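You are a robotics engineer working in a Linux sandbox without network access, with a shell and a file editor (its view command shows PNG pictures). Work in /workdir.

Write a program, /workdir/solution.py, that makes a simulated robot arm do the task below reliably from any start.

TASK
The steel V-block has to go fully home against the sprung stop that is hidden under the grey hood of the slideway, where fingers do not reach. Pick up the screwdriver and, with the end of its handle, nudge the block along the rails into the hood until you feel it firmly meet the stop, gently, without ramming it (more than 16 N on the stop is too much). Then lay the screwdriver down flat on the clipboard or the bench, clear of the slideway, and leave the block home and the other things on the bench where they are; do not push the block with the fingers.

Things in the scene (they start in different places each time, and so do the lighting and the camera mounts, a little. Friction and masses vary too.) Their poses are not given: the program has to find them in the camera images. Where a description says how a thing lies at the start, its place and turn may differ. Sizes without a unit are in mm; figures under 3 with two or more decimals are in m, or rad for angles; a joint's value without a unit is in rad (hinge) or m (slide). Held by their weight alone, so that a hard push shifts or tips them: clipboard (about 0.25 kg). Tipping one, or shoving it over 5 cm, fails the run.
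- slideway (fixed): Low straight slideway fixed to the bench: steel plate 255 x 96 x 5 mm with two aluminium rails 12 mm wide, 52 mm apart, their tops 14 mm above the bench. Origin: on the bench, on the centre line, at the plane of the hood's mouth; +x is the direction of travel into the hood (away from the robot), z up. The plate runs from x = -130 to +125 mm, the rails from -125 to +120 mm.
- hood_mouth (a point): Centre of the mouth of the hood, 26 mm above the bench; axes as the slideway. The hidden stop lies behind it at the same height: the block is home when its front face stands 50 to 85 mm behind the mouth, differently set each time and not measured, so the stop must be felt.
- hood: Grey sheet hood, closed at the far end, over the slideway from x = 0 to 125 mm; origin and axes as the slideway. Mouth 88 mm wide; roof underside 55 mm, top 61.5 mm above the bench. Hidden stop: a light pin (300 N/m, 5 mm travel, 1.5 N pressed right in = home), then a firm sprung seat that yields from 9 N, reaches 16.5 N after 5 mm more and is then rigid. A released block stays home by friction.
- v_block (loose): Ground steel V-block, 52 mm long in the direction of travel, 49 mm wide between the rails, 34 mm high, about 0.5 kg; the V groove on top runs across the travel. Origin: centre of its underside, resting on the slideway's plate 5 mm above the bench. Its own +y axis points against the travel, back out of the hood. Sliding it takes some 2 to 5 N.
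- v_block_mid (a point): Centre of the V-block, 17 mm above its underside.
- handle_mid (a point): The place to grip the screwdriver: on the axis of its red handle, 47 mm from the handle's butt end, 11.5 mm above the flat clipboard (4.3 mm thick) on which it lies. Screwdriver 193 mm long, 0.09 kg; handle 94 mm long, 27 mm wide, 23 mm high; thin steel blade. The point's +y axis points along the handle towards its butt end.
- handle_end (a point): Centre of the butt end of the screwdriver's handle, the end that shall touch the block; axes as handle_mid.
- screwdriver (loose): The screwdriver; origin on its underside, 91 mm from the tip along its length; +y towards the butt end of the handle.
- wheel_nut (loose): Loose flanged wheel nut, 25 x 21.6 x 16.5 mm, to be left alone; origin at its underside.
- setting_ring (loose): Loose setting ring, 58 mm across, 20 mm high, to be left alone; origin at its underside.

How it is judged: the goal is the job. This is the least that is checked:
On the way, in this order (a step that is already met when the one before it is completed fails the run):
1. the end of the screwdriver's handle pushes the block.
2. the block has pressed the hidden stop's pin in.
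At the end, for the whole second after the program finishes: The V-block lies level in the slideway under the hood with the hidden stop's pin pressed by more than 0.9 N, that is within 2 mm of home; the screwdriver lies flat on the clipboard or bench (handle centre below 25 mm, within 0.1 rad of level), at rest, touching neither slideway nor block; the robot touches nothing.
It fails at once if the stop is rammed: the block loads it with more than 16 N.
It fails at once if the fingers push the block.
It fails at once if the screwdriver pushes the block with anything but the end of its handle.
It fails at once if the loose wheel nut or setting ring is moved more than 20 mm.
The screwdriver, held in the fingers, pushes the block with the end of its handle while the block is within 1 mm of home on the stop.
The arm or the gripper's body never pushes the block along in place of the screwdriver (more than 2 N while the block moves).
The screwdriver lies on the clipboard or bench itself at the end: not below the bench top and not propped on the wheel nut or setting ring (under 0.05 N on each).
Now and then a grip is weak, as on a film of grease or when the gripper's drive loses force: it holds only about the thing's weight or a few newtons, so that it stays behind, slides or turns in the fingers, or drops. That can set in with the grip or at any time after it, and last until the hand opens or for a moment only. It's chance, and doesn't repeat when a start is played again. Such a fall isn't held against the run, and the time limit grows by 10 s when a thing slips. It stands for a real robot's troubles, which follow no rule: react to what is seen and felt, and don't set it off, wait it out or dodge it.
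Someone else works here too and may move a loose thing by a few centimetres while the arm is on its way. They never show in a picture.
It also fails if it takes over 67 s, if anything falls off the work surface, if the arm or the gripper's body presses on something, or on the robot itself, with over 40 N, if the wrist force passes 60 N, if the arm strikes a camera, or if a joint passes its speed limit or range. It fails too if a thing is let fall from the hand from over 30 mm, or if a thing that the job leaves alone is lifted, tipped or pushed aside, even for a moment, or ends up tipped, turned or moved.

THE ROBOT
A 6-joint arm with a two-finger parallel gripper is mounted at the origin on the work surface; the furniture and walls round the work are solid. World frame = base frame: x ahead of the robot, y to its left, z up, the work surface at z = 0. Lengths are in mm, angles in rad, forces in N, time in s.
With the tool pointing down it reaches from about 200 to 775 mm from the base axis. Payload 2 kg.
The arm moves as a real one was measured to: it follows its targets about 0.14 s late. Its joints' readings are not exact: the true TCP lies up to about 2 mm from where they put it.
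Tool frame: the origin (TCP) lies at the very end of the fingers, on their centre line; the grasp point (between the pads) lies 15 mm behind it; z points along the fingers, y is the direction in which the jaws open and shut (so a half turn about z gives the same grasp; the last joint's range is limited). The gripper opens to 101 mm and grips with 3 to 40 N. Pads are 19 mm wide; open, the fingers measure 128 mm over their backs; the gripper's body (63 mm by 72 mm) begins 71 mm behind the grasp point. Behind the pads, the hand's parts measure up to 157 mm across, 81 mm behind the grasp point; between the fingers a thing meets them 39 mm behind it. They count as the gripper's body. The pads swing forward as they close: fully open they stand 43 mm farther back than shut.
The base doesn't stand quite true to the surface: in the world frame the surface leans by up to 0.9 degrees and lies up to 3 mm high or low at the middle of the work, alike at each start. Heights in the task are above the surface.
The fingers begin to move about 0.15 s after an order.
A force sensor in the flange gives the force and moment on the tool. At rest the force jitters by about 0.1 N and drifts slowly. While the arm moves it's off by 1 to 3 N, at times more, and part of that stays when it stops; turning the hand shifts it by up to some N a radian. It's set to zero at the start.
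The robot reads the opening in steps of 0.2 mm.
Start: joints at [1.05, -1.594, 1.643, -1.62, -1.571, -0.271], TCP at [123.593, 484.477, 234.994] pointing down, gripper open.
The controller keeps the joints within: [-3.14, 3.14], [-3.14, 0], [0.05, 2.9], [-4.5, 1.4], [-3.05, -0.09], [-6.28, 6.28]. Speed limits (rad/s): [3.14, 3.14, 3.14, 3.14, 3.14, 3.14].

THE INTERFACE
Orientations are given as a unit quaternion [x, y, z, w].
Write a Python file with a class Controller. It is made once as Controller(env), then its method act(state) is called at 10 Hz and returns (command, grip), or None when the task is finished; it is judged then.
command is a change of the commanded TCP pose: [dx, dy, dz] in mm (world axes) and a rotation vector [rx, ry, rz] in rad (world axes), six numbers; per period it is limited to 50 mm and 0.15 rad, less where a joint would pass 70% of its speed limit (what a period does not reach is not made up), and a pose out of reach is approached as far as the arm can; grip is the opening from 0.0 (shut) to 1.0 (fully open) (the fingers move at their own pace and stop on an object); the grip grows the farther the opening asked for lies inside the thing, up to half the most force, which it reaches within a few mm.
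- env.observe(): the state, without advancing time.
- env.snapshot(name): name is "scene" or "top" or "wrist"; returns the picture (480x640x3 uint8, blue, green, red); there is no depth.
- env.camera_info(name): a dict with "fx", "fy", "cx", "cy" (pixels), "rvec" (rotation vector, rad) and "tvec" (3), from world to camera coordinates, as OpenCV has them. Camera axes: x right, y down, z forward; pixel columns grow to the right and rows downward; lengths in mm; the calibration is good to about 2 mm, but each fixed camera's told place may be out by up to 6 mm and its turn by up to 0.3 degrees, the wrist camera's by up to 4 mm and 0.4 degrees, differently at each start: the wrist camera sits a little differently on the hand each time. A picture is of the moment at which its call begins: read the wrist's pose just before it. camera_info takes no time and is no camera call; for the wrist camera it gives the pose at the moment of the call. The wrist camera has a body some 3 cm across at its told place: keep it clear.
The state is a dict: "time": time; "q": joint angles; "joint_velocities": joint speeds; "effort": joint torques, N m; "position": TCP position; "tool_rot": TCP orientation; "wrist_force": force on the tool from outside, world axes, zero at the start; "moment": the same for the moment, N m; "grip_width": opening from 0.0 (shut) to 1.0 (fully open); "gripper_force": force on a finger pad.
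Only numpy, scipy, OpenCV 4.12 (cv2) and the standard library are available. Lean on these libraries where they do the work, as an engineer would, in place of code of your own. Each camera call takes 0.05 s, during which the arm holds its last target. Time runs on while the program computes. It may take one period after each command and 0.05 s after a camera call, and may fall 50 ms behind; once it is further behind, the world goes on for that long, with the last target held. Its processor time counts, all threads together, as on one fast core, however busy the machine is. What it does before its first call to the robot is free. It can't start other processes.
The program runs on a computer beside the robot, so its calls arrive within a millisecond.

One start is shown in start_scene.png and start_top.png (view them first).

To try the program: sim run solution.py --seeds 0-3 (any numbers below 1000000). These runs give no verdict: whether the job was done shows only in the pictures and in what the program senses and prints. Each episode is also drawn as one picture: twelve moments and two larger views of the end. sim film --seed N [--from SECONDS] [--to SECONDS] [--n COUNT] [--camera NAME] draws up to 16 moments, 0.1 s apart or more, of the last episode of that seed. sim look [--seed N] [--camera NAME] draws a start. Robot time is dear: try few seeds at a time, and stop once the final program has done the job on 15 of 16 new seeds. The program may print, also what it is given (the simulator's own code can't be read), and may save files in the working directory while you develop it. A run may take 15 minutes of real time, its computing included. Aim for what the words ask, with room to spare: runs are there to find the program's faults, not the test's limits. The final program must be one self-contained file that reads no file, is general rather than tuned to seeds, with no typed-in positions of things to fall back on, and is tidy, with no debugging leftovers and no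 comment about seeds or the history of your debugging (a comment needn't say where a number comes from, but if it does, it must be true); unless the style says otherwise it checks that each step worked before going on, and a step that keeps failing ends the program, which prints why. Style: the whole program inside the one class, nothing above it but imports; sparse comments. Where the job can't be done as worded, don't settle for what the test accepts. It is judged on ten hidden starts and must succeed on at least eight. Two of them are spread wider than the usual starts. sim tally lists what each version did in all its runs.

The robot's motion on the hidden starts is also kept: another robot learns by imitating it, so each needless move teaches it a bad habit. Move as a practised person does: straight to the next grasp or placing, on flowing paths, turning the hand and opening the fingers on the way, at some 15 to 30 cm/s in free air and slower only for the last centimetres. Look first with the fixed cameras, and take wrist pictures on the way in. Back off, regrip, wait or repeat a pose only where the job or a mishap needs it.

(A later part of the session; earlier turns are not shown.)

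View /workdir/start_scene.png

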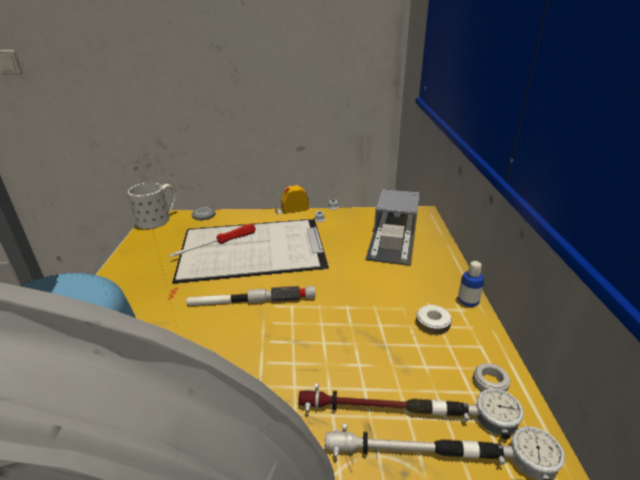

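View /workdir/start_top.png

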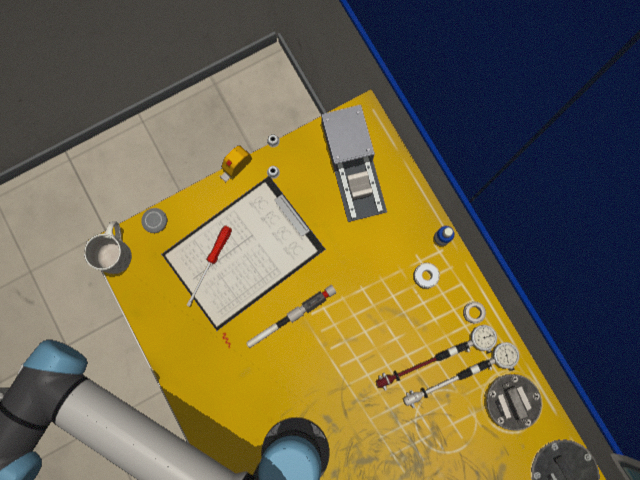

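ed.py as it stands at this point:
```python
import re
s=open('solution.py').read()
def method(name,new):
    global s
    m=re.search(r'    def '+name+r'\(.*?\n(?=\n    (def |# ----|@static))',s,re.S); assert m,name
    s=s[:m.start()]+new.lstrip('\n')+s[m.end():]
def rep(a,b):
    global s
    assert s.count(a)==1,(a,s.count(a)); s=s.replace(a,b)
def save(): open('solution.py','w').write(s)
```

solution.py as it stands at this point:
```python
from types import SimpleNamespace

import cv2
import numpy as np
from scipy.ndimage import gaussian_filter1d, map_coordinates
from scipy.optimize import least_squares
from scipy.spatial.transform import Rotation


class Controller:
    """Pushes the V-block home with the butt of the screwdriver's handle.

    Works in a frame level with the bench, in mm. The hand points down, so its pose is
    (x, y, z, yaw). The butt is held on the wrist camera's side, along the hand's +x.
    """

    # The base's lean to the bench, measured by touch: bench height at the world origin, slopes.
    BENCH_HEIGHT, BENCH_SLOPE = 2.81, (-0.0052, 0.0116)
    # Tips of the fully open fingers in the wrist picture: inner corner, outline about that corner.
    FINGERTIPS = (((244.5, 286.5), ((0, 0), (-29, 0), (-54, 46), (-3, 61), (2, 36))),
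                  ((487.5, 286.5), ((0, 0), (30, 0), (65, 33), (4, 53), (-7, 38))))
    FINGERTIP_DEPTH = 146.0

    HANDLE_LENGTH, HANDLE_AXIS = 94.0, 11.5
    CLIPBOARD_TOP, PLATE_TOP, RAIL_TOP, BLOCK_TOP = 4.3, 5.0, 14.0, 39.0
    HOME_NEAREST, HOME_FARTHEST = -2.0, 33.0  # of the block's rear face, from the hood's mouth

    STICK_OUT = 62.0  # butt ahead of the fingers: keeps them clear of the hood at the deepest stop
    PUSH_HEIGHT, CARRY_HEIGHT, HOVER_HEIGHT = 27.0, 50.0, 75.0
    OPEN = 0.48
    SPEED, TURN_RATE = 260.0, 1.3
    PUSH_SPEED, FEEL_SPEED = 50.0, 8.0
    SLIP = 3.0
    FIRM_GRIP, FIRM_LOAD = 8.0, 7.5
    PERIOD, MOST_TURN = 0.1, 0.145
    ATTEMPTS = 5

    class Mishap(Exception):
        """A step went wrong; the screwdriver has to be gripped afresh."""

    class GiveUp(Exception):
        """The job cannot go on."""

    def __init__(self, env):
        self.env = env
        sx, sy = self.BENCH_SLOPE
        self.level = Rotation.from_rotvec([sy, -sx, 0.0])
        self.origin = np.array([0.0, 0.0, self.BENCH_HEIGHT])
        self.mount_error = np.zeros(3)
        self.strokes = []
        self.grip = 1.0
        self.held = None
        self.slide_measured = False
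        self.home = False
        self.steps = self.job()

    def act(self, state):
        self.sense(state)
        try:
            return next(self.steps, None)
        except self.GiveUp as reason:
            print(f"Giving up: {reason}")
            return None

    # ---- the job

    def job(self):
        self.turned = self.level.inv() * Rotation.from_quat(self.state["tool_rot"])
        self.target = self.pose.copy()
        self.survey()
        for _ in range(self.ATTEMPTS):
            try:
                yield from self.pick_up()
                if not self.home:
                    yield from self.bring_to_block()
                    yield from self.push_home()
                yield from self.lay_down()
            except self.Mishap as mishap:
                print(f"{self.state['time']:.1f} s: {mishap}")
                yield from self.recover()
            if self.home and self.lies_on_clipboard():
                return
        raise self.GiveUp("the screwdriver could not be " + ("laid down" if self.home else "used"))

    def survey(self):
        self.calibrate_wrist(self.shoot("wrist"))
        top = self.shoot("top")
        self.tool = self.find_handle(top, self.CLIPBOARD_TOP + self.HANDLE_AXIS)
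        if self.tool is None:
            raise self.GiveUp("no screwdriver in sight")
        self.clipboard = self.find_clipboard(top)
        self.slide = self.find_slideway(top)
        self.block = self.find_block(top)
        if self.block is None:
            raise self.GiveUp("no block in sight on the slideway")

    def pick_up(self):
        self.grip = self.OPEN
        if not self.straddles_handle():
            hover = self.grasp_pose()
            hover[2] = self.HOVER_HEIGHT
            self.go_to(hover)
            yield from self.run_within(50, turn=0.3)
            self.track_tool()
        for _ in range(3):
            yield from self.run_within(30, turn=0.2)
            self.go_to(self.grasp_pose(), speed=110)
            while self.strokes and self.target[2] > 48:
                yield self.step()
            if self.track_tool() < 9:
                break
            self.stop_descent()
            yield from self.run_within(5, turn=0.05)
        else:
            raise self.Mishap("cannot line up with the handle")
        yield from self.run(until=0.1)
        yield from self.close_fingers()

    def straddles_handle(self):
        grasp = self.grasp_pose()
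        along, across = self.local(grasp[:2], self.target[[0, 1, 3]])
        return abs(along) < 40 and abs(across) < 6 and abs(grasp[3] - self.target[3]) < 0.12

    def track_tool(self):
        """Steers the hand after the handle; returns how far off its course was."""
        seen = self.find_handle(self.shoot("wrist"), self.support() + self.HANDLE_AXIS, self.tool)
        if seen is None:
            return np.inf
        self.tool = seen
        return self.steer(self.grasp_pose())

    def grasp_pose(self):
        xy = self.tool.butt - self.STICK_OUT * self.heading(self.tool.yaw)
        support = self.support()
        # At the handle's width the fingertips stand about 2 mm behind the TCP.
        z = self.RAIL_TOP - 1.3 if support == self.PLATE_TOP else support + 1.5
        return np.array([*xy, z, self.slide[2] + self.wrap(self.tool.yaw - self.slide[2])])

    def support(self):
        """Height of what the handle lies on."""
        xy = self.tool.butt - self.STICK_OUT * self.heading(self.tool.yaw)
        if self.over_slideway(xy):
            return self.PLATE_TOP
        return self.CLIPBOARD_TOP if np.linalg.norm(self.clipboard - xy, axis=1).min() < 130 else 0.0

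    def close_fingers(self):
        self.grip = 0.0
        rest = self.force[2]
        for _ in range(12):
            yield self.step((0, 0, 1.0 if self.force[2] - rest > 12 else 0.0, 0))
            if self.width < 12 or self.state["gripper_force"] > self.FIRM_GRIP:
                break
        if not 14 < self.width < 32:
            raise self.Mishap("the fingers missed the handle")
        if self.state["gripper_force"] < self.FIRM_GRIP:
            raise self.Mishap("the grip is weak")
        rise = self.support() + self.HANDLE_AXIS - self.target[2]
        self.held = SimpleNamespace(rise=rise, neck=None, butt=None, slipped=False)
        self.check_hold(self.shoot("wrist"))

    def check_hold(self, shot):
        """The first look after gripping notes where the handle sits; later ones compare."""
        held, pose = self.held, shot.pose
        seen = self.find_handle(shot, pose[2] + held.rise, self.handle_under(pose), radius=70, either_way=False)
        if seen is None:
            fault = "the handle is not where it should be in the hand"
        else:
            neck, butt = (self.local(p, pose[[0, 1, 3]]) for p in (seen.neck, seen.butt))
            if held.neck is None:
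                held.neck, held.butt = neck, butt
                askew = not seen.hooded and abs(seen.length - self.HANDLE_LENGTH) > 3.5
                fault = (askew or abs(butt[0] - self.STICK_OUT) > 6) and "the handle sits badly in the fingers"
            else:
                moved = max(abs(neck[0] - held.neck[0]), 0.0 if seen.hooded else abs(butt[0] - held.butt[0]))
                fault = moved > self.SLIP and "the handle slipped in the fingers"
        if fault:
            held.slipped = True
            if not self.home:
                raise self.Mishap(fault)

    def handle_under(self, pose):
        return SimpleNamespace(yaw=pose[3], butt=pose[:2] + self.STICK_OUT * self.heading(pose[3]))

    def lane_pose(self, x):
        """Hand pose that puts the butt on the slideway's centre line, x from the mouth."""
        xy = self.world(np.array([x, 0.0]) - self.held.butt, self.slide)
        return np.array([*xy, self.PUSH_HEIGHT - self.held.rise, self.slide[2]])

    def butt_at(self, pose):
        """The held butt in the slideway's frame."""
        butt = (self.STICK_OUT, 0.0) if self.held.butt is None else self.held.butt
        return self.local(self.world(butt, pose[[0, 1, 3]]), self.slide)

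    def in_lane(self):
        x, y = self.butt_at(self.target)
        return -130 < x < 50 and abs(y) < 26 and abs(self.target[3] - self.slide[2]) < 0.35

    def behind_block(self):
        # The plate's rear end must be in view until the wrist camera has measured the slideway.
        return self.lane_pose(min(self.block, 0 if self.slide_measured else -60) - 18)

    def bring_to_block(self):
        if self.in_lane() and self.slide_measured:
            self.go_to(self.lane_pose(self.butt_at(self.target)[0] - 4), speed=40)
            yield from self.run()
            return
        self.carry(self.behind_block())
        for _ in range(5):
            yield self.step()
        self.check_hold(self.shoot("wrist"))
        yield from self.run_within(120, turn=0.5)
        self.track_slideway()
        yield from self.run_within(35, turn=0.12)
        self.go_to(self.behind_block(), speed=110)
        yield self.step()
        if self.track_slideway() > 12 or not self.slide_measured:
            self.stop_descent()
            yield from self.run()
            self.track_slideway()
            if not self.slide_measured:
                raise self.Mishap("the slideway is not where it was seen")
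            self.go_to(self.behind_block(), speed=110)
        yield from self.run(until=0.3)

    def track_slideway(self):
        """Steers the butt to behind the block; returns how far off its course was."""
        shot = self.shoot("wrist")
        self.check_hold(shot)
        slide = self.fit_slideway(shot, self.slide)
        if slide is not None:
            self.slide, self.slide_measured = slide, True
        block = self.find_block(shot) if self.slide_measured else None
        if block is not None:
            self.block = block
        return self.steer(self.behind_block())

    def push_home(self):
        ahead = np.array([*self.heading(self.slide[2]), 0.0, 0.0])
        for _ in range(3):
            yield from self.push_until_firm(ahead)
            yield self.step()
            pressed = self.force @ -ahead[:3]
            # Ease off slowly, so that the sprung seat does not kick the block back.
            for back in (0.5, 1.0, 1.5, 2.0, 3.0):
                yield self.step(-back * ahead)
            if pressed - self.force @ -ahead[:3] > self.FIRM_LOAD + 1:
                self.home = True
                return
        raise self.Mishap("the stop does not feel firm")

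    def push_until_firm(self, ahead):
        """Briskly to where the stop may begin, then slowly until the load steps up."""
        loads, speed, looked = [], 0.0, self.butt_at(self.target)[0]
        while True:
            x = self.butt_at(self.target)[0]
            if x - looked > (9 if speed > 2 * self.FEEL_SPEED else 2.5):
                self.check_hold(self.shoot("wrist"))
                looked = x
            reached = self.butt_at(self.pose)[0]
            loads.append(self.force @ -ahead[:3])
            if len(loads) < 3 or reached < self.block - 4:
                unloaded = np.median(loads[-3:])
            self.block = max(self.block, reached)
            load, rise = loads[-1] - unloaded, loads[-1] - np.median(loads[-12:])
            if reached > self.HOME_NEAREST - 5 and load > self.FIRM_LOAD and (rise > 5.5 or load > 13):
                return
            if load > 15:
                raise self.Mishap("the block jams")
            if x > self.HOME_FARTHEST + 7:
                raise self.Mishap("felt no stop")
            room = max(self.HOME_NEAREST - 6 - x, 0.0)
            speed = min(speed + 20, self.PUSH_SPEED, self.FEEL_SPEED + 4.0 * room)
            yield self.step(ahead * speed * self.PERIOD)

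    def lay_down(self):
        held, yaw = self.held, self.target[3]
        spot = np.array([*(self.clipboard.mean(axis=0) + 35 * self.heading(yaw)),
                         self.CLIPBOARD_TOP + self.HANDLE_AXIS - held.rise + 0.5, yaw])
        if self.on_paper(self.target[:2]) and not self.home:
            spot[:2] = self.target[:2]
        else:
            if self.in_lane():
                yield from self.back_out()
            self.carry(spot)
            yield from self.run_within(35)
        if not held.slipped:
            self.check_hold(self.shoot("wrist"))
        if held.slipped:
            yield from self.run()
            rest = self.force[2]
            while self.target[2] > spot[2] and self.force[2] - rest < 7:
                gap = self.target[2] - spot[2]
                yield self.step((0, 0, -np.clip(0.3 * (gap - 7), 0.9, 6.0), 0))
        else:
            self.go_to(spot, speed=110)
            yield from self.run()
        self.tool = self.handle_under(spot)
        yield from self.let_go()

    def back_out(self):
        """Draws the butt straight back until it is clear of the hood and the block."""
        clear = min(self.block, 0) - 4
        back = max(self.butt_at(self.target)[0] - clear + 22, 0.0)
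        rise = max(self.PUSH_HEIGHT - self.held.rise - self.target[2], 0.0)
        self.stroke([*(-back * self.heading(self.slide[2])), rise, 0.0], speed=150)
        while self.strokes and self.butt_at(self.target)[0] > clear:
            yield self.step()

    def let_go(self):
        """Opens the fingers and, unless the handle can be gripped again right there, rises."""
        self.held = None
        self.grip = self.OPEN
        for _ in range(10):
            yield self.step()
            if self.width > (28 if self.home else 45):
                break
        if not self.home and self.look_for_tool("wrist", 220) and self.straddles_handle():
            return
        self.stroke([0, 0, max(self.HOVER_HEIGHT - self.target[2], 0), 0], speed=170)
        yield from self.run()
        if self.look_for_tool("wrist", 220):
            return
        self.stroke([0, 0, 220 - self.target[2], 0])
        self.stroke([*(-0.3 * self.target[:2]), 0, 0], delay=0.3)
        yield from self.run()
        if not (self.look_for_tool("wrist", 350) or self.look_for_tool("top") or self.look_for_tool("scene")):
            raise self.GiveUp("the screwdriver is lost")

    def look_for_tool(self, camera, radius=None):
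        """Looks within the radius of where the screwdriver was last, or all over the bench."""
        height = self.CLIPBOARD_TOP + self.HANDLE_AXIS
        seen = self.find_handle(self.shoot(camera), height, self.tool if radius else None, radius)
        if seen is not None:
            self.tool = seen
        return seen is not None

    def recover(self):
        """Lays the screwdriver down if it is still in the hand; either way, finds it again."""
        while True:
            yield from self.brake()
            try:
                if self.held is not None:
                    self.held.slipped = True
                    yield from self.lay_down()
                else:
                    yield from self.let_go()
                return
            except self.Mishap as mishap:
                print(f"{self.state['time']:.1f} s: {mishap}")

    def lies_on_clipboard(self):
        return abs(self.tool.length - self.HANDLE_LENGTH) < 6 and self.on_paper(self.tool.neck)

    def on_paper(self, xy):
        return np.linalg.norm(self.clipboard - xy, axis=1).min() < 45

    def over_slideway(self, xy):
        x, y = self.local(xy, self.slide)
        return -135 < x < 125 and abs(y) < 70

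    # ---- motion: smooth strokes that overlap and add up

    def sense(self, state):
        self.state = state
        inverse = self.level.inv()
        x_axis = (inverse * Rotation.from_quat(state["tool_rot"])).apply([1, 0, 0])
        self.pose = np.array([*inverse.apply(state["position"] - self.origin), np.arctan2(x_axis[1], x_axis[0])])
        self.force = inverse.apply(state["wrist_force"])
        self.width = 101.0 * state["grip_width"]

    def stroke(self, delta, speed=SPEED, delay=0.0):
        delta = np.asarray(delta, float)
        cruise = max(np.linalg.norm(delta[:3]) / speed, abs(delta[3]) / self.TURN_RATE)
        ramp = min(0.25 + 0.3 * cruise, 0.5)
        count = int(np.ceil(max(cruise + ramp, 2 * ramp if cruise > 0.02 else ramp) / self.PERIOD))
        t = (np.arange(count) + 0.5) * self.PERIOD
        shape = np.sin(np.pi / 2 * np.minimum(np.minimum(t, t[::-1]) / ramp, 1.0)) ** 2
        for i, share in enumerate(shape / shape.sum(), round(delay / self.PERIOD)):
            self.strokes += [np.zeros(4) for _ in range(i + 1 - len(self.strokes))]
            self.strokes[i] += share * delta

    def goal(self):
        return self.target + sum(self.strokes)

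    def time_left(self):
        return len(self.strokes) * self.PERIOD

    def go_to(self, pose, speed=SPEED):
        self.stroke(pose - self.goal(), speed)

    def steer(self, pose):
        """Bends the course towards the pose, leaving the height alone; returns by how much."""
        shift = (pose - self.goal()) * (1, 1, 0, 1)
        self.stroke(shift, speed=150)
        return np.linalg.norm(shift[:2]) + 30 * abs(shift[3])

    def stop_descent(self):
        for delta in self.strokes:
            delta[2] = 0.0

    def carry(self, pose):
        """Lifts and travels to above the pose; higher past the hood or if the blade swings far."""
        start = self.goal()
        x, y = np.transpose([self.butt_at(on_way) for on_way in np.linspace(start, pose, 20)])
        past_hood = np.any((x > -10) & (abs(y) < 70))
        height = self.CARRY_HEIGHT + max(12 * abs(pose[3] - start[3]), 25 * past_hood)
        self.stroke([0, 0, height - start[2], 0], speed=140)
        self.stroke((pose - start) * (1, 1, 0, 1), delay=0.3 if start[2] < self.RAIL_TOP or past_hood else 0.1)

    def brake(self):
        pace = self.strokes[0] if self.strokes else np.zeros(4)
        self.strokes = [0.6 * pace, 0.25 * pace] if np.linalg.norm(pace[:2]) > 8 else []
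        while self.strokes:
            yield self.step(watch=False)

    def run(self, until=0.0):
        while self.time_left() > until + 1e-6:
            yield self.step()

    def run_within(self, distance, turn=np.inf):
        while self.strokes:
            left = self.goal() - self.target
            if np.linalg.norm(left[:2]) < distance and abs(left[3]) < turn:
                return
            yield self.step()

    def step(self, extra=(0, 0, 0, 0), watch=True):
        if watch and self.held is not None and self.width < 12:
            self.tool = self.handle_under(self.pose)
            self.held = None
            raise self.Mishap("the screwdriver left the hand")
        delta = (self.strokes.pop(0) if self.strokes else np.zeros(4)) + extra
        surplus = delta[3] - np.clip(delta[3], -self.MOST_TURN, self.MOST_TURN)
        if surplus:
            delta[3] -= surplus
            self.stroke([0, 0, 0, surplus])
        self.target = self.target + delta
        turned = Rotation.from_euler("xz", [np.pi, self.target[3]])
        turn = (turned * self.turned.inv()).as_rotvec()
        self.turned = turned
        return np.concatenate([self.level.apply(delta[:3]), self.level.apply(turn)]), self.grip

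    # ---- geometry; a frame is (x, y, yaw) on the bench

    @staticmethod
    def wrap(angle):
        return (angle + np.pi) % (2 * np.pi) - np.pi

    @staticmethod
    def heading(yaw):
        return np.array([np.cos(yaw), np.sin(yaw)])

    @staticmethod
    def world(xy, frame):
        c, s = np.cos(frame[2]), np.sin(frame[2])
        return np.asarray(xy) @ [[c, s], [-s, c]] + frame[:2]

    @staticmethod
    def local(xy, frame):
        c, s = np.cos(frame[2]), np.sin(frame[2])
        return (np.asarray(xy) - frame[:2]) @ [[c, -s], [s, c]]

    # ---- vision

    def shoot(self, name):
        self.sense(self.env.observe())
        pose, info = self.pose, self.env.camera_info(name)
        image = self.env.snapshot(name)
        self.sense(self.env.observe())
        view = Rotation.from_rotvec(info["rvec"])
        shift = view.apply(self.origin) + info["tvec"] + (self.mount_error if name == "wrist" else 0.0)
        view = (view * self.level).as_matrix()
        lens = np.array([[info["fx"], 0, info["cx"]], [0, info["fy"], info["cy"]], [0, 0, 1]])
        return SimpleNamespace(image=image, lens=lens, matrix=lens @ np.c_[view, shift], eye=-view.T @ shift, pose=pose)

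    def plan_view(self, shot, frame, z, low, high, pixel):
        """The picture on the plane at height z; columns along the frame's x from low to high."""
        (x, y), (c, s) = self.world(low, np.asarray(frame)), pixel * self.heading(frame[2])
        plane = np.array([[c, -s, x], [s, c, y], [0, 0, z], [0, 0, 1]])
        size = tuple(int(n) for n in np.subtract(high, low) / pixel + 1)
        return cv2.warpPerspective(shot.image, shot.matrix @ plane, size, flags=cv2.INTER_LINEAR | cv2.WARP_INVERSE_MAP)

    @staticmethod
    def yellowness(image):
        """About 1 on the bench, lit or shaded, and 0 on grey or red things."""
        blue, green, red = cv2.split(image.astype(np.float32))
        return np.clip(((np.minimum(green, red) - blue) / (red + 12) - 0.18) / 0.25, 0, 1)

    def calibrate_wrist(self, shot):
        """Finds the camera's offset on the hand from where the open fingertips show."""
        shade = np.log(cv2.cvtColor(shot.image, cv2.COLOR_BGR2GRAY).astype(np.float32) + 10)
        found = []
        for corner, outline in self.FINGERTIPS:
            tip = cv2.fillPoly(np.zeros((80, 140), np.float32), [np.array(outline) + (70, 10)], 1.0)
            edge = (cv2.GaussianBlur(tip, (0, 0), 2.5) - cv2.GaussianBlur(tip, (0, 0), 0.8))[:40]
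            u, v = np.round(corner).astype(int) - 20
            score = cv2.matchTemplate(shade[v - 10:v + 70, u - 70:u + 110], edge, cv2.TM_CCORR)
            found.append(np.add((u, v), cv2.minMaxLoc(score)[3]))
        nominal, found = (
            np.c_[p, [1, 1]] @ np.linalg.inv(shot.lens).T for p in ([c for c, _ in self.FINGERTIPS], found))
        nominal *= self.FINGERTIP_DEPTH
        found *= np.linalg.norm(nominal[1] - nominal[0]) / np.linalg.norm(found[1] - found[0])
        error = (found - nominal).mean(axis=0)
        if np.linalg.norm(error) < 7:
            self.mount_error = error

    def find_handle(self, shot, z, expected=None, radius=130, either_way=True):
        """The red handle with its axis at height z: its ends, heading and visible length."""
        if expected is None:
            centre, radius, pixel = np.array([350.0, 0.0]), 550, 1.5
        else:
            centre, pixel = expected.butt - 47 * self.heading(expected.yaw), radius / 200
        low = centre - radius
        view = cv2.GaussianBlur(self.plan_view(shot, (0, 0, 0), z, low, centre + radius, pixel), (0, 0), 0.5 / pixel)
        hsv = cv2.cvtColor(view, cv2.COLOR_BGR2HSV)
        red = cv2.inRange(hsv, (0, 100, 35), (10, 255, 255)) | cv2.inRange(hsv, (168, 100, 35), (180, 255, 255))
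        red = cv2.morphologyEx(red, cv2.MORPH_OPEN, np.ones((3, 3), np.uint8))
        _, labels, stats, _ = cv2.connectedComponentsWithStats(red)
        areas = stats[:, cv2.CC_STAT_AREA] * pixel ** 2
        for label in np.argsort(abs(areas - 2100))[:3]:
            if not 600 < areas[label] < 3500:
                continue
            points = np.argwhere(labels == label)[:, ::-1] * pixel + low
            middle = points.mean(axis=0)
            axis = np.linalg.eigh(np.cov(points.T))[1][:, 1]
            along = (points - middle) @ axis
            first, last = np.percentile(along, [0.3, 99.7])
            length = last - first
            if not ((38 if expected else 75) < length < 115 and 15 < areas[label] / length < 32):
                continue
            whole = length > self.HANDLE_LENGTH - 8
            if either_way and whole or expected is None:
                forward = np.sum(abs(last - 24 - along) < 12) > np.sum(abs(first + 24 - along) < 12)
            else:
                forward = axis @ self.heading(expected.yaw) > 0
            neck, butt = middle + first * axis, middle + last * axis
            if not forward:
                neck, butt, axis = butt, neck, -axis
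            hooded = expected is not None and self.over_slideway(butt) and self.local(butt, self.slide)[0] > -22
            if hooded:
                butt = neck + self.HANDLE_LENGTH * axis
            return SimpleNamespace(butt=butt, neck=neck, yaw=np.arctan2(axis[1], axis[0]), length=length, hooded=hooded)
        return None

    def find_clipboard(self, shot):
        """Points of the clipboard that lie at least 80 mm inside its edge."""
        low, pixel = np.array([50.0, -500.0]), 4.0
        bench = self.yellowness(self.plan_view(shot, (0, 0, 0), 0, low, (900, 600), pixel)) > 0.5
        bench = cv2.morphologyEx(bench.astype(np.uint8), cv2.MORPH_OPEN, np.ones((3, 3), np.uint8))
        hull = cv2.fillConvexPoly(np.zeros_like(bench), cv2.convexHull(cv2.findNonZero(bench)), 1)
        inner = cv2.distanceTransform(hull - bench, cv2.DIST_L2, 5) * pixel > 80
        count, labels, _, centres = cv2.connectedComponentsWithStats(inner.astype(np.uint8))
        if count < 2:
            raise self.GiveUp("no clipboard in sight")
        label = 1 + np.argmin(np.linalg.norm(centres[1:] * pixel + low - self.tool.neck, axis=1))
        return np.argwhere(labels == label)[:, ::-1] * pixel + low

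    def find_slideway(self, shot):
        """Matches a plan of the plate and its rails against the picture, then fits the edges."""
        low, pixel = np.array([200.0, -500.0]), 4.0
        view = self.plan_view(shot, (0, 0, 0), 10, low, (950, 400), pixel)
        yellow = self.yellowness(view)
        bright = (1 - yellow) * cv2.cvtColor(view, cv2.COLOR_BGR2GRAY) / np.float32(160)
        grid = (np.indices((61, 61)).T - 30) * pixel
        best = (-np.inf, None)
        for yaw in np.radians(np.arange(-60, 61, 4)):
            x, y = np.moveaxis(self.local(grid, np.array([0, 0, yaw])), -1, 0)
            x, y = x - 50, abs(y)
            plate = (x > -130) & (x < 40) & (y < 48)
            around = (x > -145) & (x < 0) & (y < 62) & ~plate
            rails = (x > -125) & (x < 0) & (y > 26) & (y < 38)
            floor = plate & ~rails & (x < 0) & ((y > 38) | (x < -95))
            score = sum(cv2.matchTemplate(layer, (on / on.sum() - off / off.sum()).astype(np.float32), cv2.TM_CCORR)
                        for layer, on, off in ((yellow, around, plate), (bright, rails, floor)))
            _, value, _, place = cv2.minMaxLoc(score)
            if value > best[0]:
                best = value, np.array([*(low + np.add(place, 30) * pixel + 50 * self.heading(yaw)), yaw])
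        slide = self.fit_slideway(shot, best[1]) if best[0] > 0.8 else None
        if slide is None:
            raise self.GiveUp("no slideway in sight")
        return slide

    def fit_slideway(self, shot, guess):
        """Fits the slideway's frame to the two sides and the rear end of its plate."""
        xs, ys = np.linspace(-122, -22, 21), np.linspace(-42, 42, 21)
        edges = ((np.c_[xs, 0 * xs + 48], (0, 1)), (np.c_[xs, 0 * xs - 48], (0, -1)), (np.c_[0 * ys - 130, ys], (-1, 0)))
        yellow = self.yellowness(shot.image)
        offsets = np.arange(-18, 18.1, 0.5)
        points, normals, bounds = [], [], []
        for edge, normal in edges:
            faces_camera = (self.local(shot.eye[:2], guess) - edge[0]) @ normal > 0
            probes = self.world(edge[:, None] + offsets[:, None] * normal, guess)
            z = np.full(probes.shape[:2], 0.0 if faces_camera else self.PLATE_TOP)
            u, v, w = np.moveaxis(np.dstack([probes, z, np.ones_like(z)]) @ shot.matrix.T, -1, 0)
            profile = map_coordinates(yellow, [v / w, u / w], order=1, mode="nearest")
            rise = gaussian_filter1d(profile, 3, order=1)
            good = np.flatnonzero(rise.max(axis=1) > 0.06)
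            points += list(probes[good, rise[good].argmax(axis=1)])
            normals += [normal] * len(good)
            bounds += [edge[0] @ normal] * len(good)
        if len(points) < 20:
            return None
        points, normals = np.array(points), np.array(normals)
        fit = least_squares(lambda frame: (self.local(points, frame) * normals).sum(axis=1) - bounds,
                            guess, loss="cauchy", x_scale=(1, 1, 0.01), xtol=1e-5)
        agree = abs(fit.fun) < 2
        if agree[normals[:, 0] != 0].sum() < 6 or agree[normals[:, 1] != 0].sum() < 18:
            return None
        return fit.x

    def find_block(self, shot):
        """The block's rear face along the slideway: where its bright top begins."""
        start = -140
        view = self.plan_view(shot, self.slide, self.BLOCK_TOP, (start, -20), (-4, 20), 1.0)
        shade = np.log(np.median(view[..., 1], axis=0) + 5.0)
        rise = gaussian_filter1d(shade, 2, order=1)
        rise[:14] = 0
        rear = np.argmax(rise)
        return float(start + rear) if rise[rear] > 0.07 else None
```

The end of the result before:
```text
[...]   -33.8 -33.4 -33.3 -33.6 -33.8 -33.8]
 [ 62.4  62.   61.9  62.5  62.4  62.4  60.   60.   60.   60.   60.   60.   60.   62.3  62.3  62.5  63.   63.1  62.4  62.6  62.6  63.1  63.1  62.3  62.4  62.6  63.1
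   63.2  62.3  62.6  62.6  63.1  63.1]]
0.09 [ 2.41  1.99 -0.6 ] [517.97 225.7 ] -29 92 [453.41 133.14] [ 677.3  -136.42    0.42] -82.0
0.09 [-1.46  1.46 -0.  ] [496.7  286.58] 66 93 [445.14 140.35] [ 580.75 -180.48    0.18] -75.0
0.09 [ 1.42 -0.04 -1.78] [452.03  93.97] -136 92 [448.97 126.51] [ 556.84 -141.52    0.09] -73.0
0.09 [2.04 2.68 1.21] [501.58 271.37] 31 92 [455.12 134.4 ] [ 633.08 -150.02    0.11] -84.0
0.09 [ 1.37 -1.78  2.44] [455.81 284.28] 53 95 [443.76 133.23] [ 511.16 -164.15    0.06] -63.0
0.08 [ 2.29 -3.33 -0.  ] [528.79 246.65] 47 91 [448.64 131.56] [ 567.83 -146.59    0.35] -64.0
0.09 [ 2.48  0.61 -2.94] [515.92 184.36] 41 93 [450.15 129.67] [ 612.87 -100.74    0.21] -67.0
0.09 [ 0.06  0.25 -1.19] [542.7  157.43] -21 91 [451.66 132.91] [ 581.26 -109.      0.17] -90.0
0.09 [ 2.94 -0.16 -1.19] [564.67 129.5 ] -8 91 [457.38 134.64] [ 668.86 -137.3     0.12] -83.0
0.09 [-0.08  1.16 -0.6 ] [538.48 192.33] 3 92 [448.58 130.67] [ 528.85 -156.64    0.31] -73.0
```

```bash
cd /workdir; python3 - <<'E'
import ed
ed.rep('''                askew = not seen.hooded and abs(seen.length - self.HANDLE_LENGTH) > 3.5''','''                askew = not (seen.hooded or -1.5 < seen.length - self.HANDLE_LENGTH < 5.5)''')
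ed.save()
E
rm d/r*; cat solution.py devtail.py > dev.py; sim run dev.py --seeds 0,2,3,4,6,8 | grep -v drawn
```

```text
seed 0: ran (15.8 s)
  peaks (forces smoothed over 0.04 s; joint_speed as a share of its limit): {'wrist_N': 15.67, 'joint_speed': 0.33}
  printed:
    hold 3.5 [-35.   -0.2] [62.4  0.1] w 24.6 gf 16.7
    stop at 10.4 [-0.4 -0.1] slide [674.38, -135.8, 0.42]
      free -2.4 slide 3.3 peak 13.5 -> on stop 10.1
    end home True 94.30499833073623 d/r1799219394.112.pk
seed 2: ran (16.6 s, 0.1 s of it while the program computed)
  peaks (forces smoothed over 0.04 s; joint_speed as a share of its limit): {'wrist_N': 14.6, 'joint_speed': 0.18}
  printed:
    hold 3.6 [-33.3  -0. ] [62.5  0.2] w 24.4 gf 16.7
    stop at 11.1 [ 5.2 -0. ] slide [627.7, -153.57, 0.1]
      free 1.6 slide 5.1 peak 16.2 -> on stop 11.1
    end home True 94.40299433904472 d/r1799219394.138.pk
seed 3: ran (21.51 s, 0.11 s of it while the program computed)
  peaks (forces smoothed over 0.04 s; joint_speed as a share of its limit): {'wrist_N': 14.27, 'joint_speed': 0.53}
  printed:
    hold 4.9 [-33.6  -0.1] [62.2  0.1] w 24.4 gf 16.6
    stop at 15.9 [29.  0.] slide [556.69, -136.74, 0.08]
      free 1.2 slide 3.2 peak 14.5 -> on stop 11.2
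    end home True 94.12015183049775 d/r1799219394.218.pk
seed 4: ran (19.94 s, 0.14 s of it while the program computed)
  peaks (forces smoothed over 0.04 s; joint_speed as a share of its limit): {'wrist_N': 14.18, 'joint_speed': 0.21}
  printed:
    hold 3.6 [-32.9  -0.1] [62.5  0.3] w 24.4 gf 16.7
    stop at 14.1 [30.1  0.1] slide [518.06, -165.81, 0.07]
      free -1.1 slide 2.7 peak 13.7 -> on stop 11.0
    end home True 93.96262594725336 d/r1799219394.122.pk
seed 6: ran (19.49 s, 0.29 s of it while the program computed)
  peaks (forces smoothed over 0.04 s; joint_speed as a share of its limit): {'wrist_N': 16.68, 'joint_speed': 0.18}
  printed:
    hold 4.0 [-33.5  -0.1] [62.5  0.3] w 24.4 gf 16.6
    stop at 13.8 [28.3  0. ] slide [612.02, -98.79, 0.2]
      free 1.4 slide 4.5 peak 16.4 -> on stop 11.9
    end home True 94.17953224158677 d/r1799219448.450.pk
seed 8: ran (19.02 s, 0.07 s of it while the program computed)
  peaks (forces smoothed over 0.04 s; joint_speed as a share of its limit): {'wrist_N': 14.75, 'joint_speed': 0.25}
  printed:
    hold 3.8 [-35.1  -0.2] [62.2 -0.1] w 24.6 gf 16.8
    stop at 12.7 [18.1 -0. ] slide [530.29, -156.49, 0.3]
      free -0.0 slide 4.7 peak 15.2 -> on stop 10.5
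    end home True 94.43637552288627 d/r1799219460.105.pk
6 run
```

```bash
cd /workdir; sim film --seed 3 --n 16 --camera top; ls -t pics | head -8
cat > inj.sh <<'E'
# usage: inj.sh name seeds "condition" opening
cat solution.py devtail.py > dev_$1.py
cat >> dev_$1.py <<F
    inj=0
    def hook(s,r):
        w=s.where(); bx=s.butt_at(s.pose) if s.held else (0,0)
        if s.inj==0 and s.held and ($3):
            s.inj=1; s.w0=s.width; print('INJECT',round(s.state['time'],1),s.pose.round(0))
        if s.inj==1:
            if r[1]>0.3: s.inj=2
            elif s.width<s.w0+0.1 or $4<0: return r[0],(s.w0+$4)/101
            elif $4>0: s.cnt=getattr(s,'cnt',0)+1; s.inj=2 if s.cnt>1 else 1; return r[0],(s.w0+$4)/101
        return r
F
echo "== $1"; sim run dev_$1.py --seeds $2 | grep -v '^[0-9]* run'
E
bash inj.sh weak 10 "'push' in w and bx[0]>-40" -0.5;  bash inj.sh lane 11 "'push' in w and bx[0]>-2" 4
```

```text
picture: /workdir/pics/part_0_3.png
part_0_3.png
film_20_8.png
film_20_6.png
film_20_4.png
film_20_3.png
film_20_2.png
film_20_0.png
film_14_1.png
== weak
seed 10: ran (41.16 s, 0.06 s of it while the program computed)
  peaks (forces smoothed over 0.04 s; joint_speed as a share of its limit): {'wrist_N': 34.27, 'joint_speed': 0.51}
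  printed:
    hold 4.0 [-34.2   0. ] [62.1  0. ] w 24.6 gf 16.3
    7.5 s: the handle slipped in the fingers
    hold 13.0 [-34.6   0.1] [62.  0.] w 24.4 gf 16.8
    16.7 s: the handle slipped in the fingers
    hold 22.1 [-34.8   0.1] [61.9 -0. ] w 24.4 gf 16.9
    INJECT 28.4 [ 502. -174.   17.    0.]
    stop at 35.2 [33.1 -0. ] slide [596.75, -163.2, 0.11]
      free -1.1 slide 3.1 peak 14.8 -> on stop 11.7
    end home True 94.48428983089158 d/r1799219543.932.pk
seed 10 drawn, picture: /workdir/pics/film_21_10.png
== lane
seed 11: ran (32.63 s, 0.13 s of it while the program computed)
  peaks (forces smoothed over 0.04 s; joint_speed as a share of its limit): {'wrist_N': 34.59, 'joint_speed': 0.39}
  printed:
    hold 4.0 [-34.1  -0.2] [62.3  0.2] w 24.4 gf 16.8
    INJECT 11.3 [ 430. -219.   17.    0.]
    11.9 s: the handle slipped in the fingers
    hold 16.6 [-34.4  -0.1] [62.1  0.3] w 24.4 gf 16.8
    stop at 26.7 [11.4  0.1] slide [494.62, -213.45, 0.05]
      free 0.8 slide 4.5 peak 14.5 -> on stop 10.0
    end home True 94.7297578542928 d/r1799219636.836.pk
seed 11 drawn, picture: /workdir/pics/film_22_11.png
```

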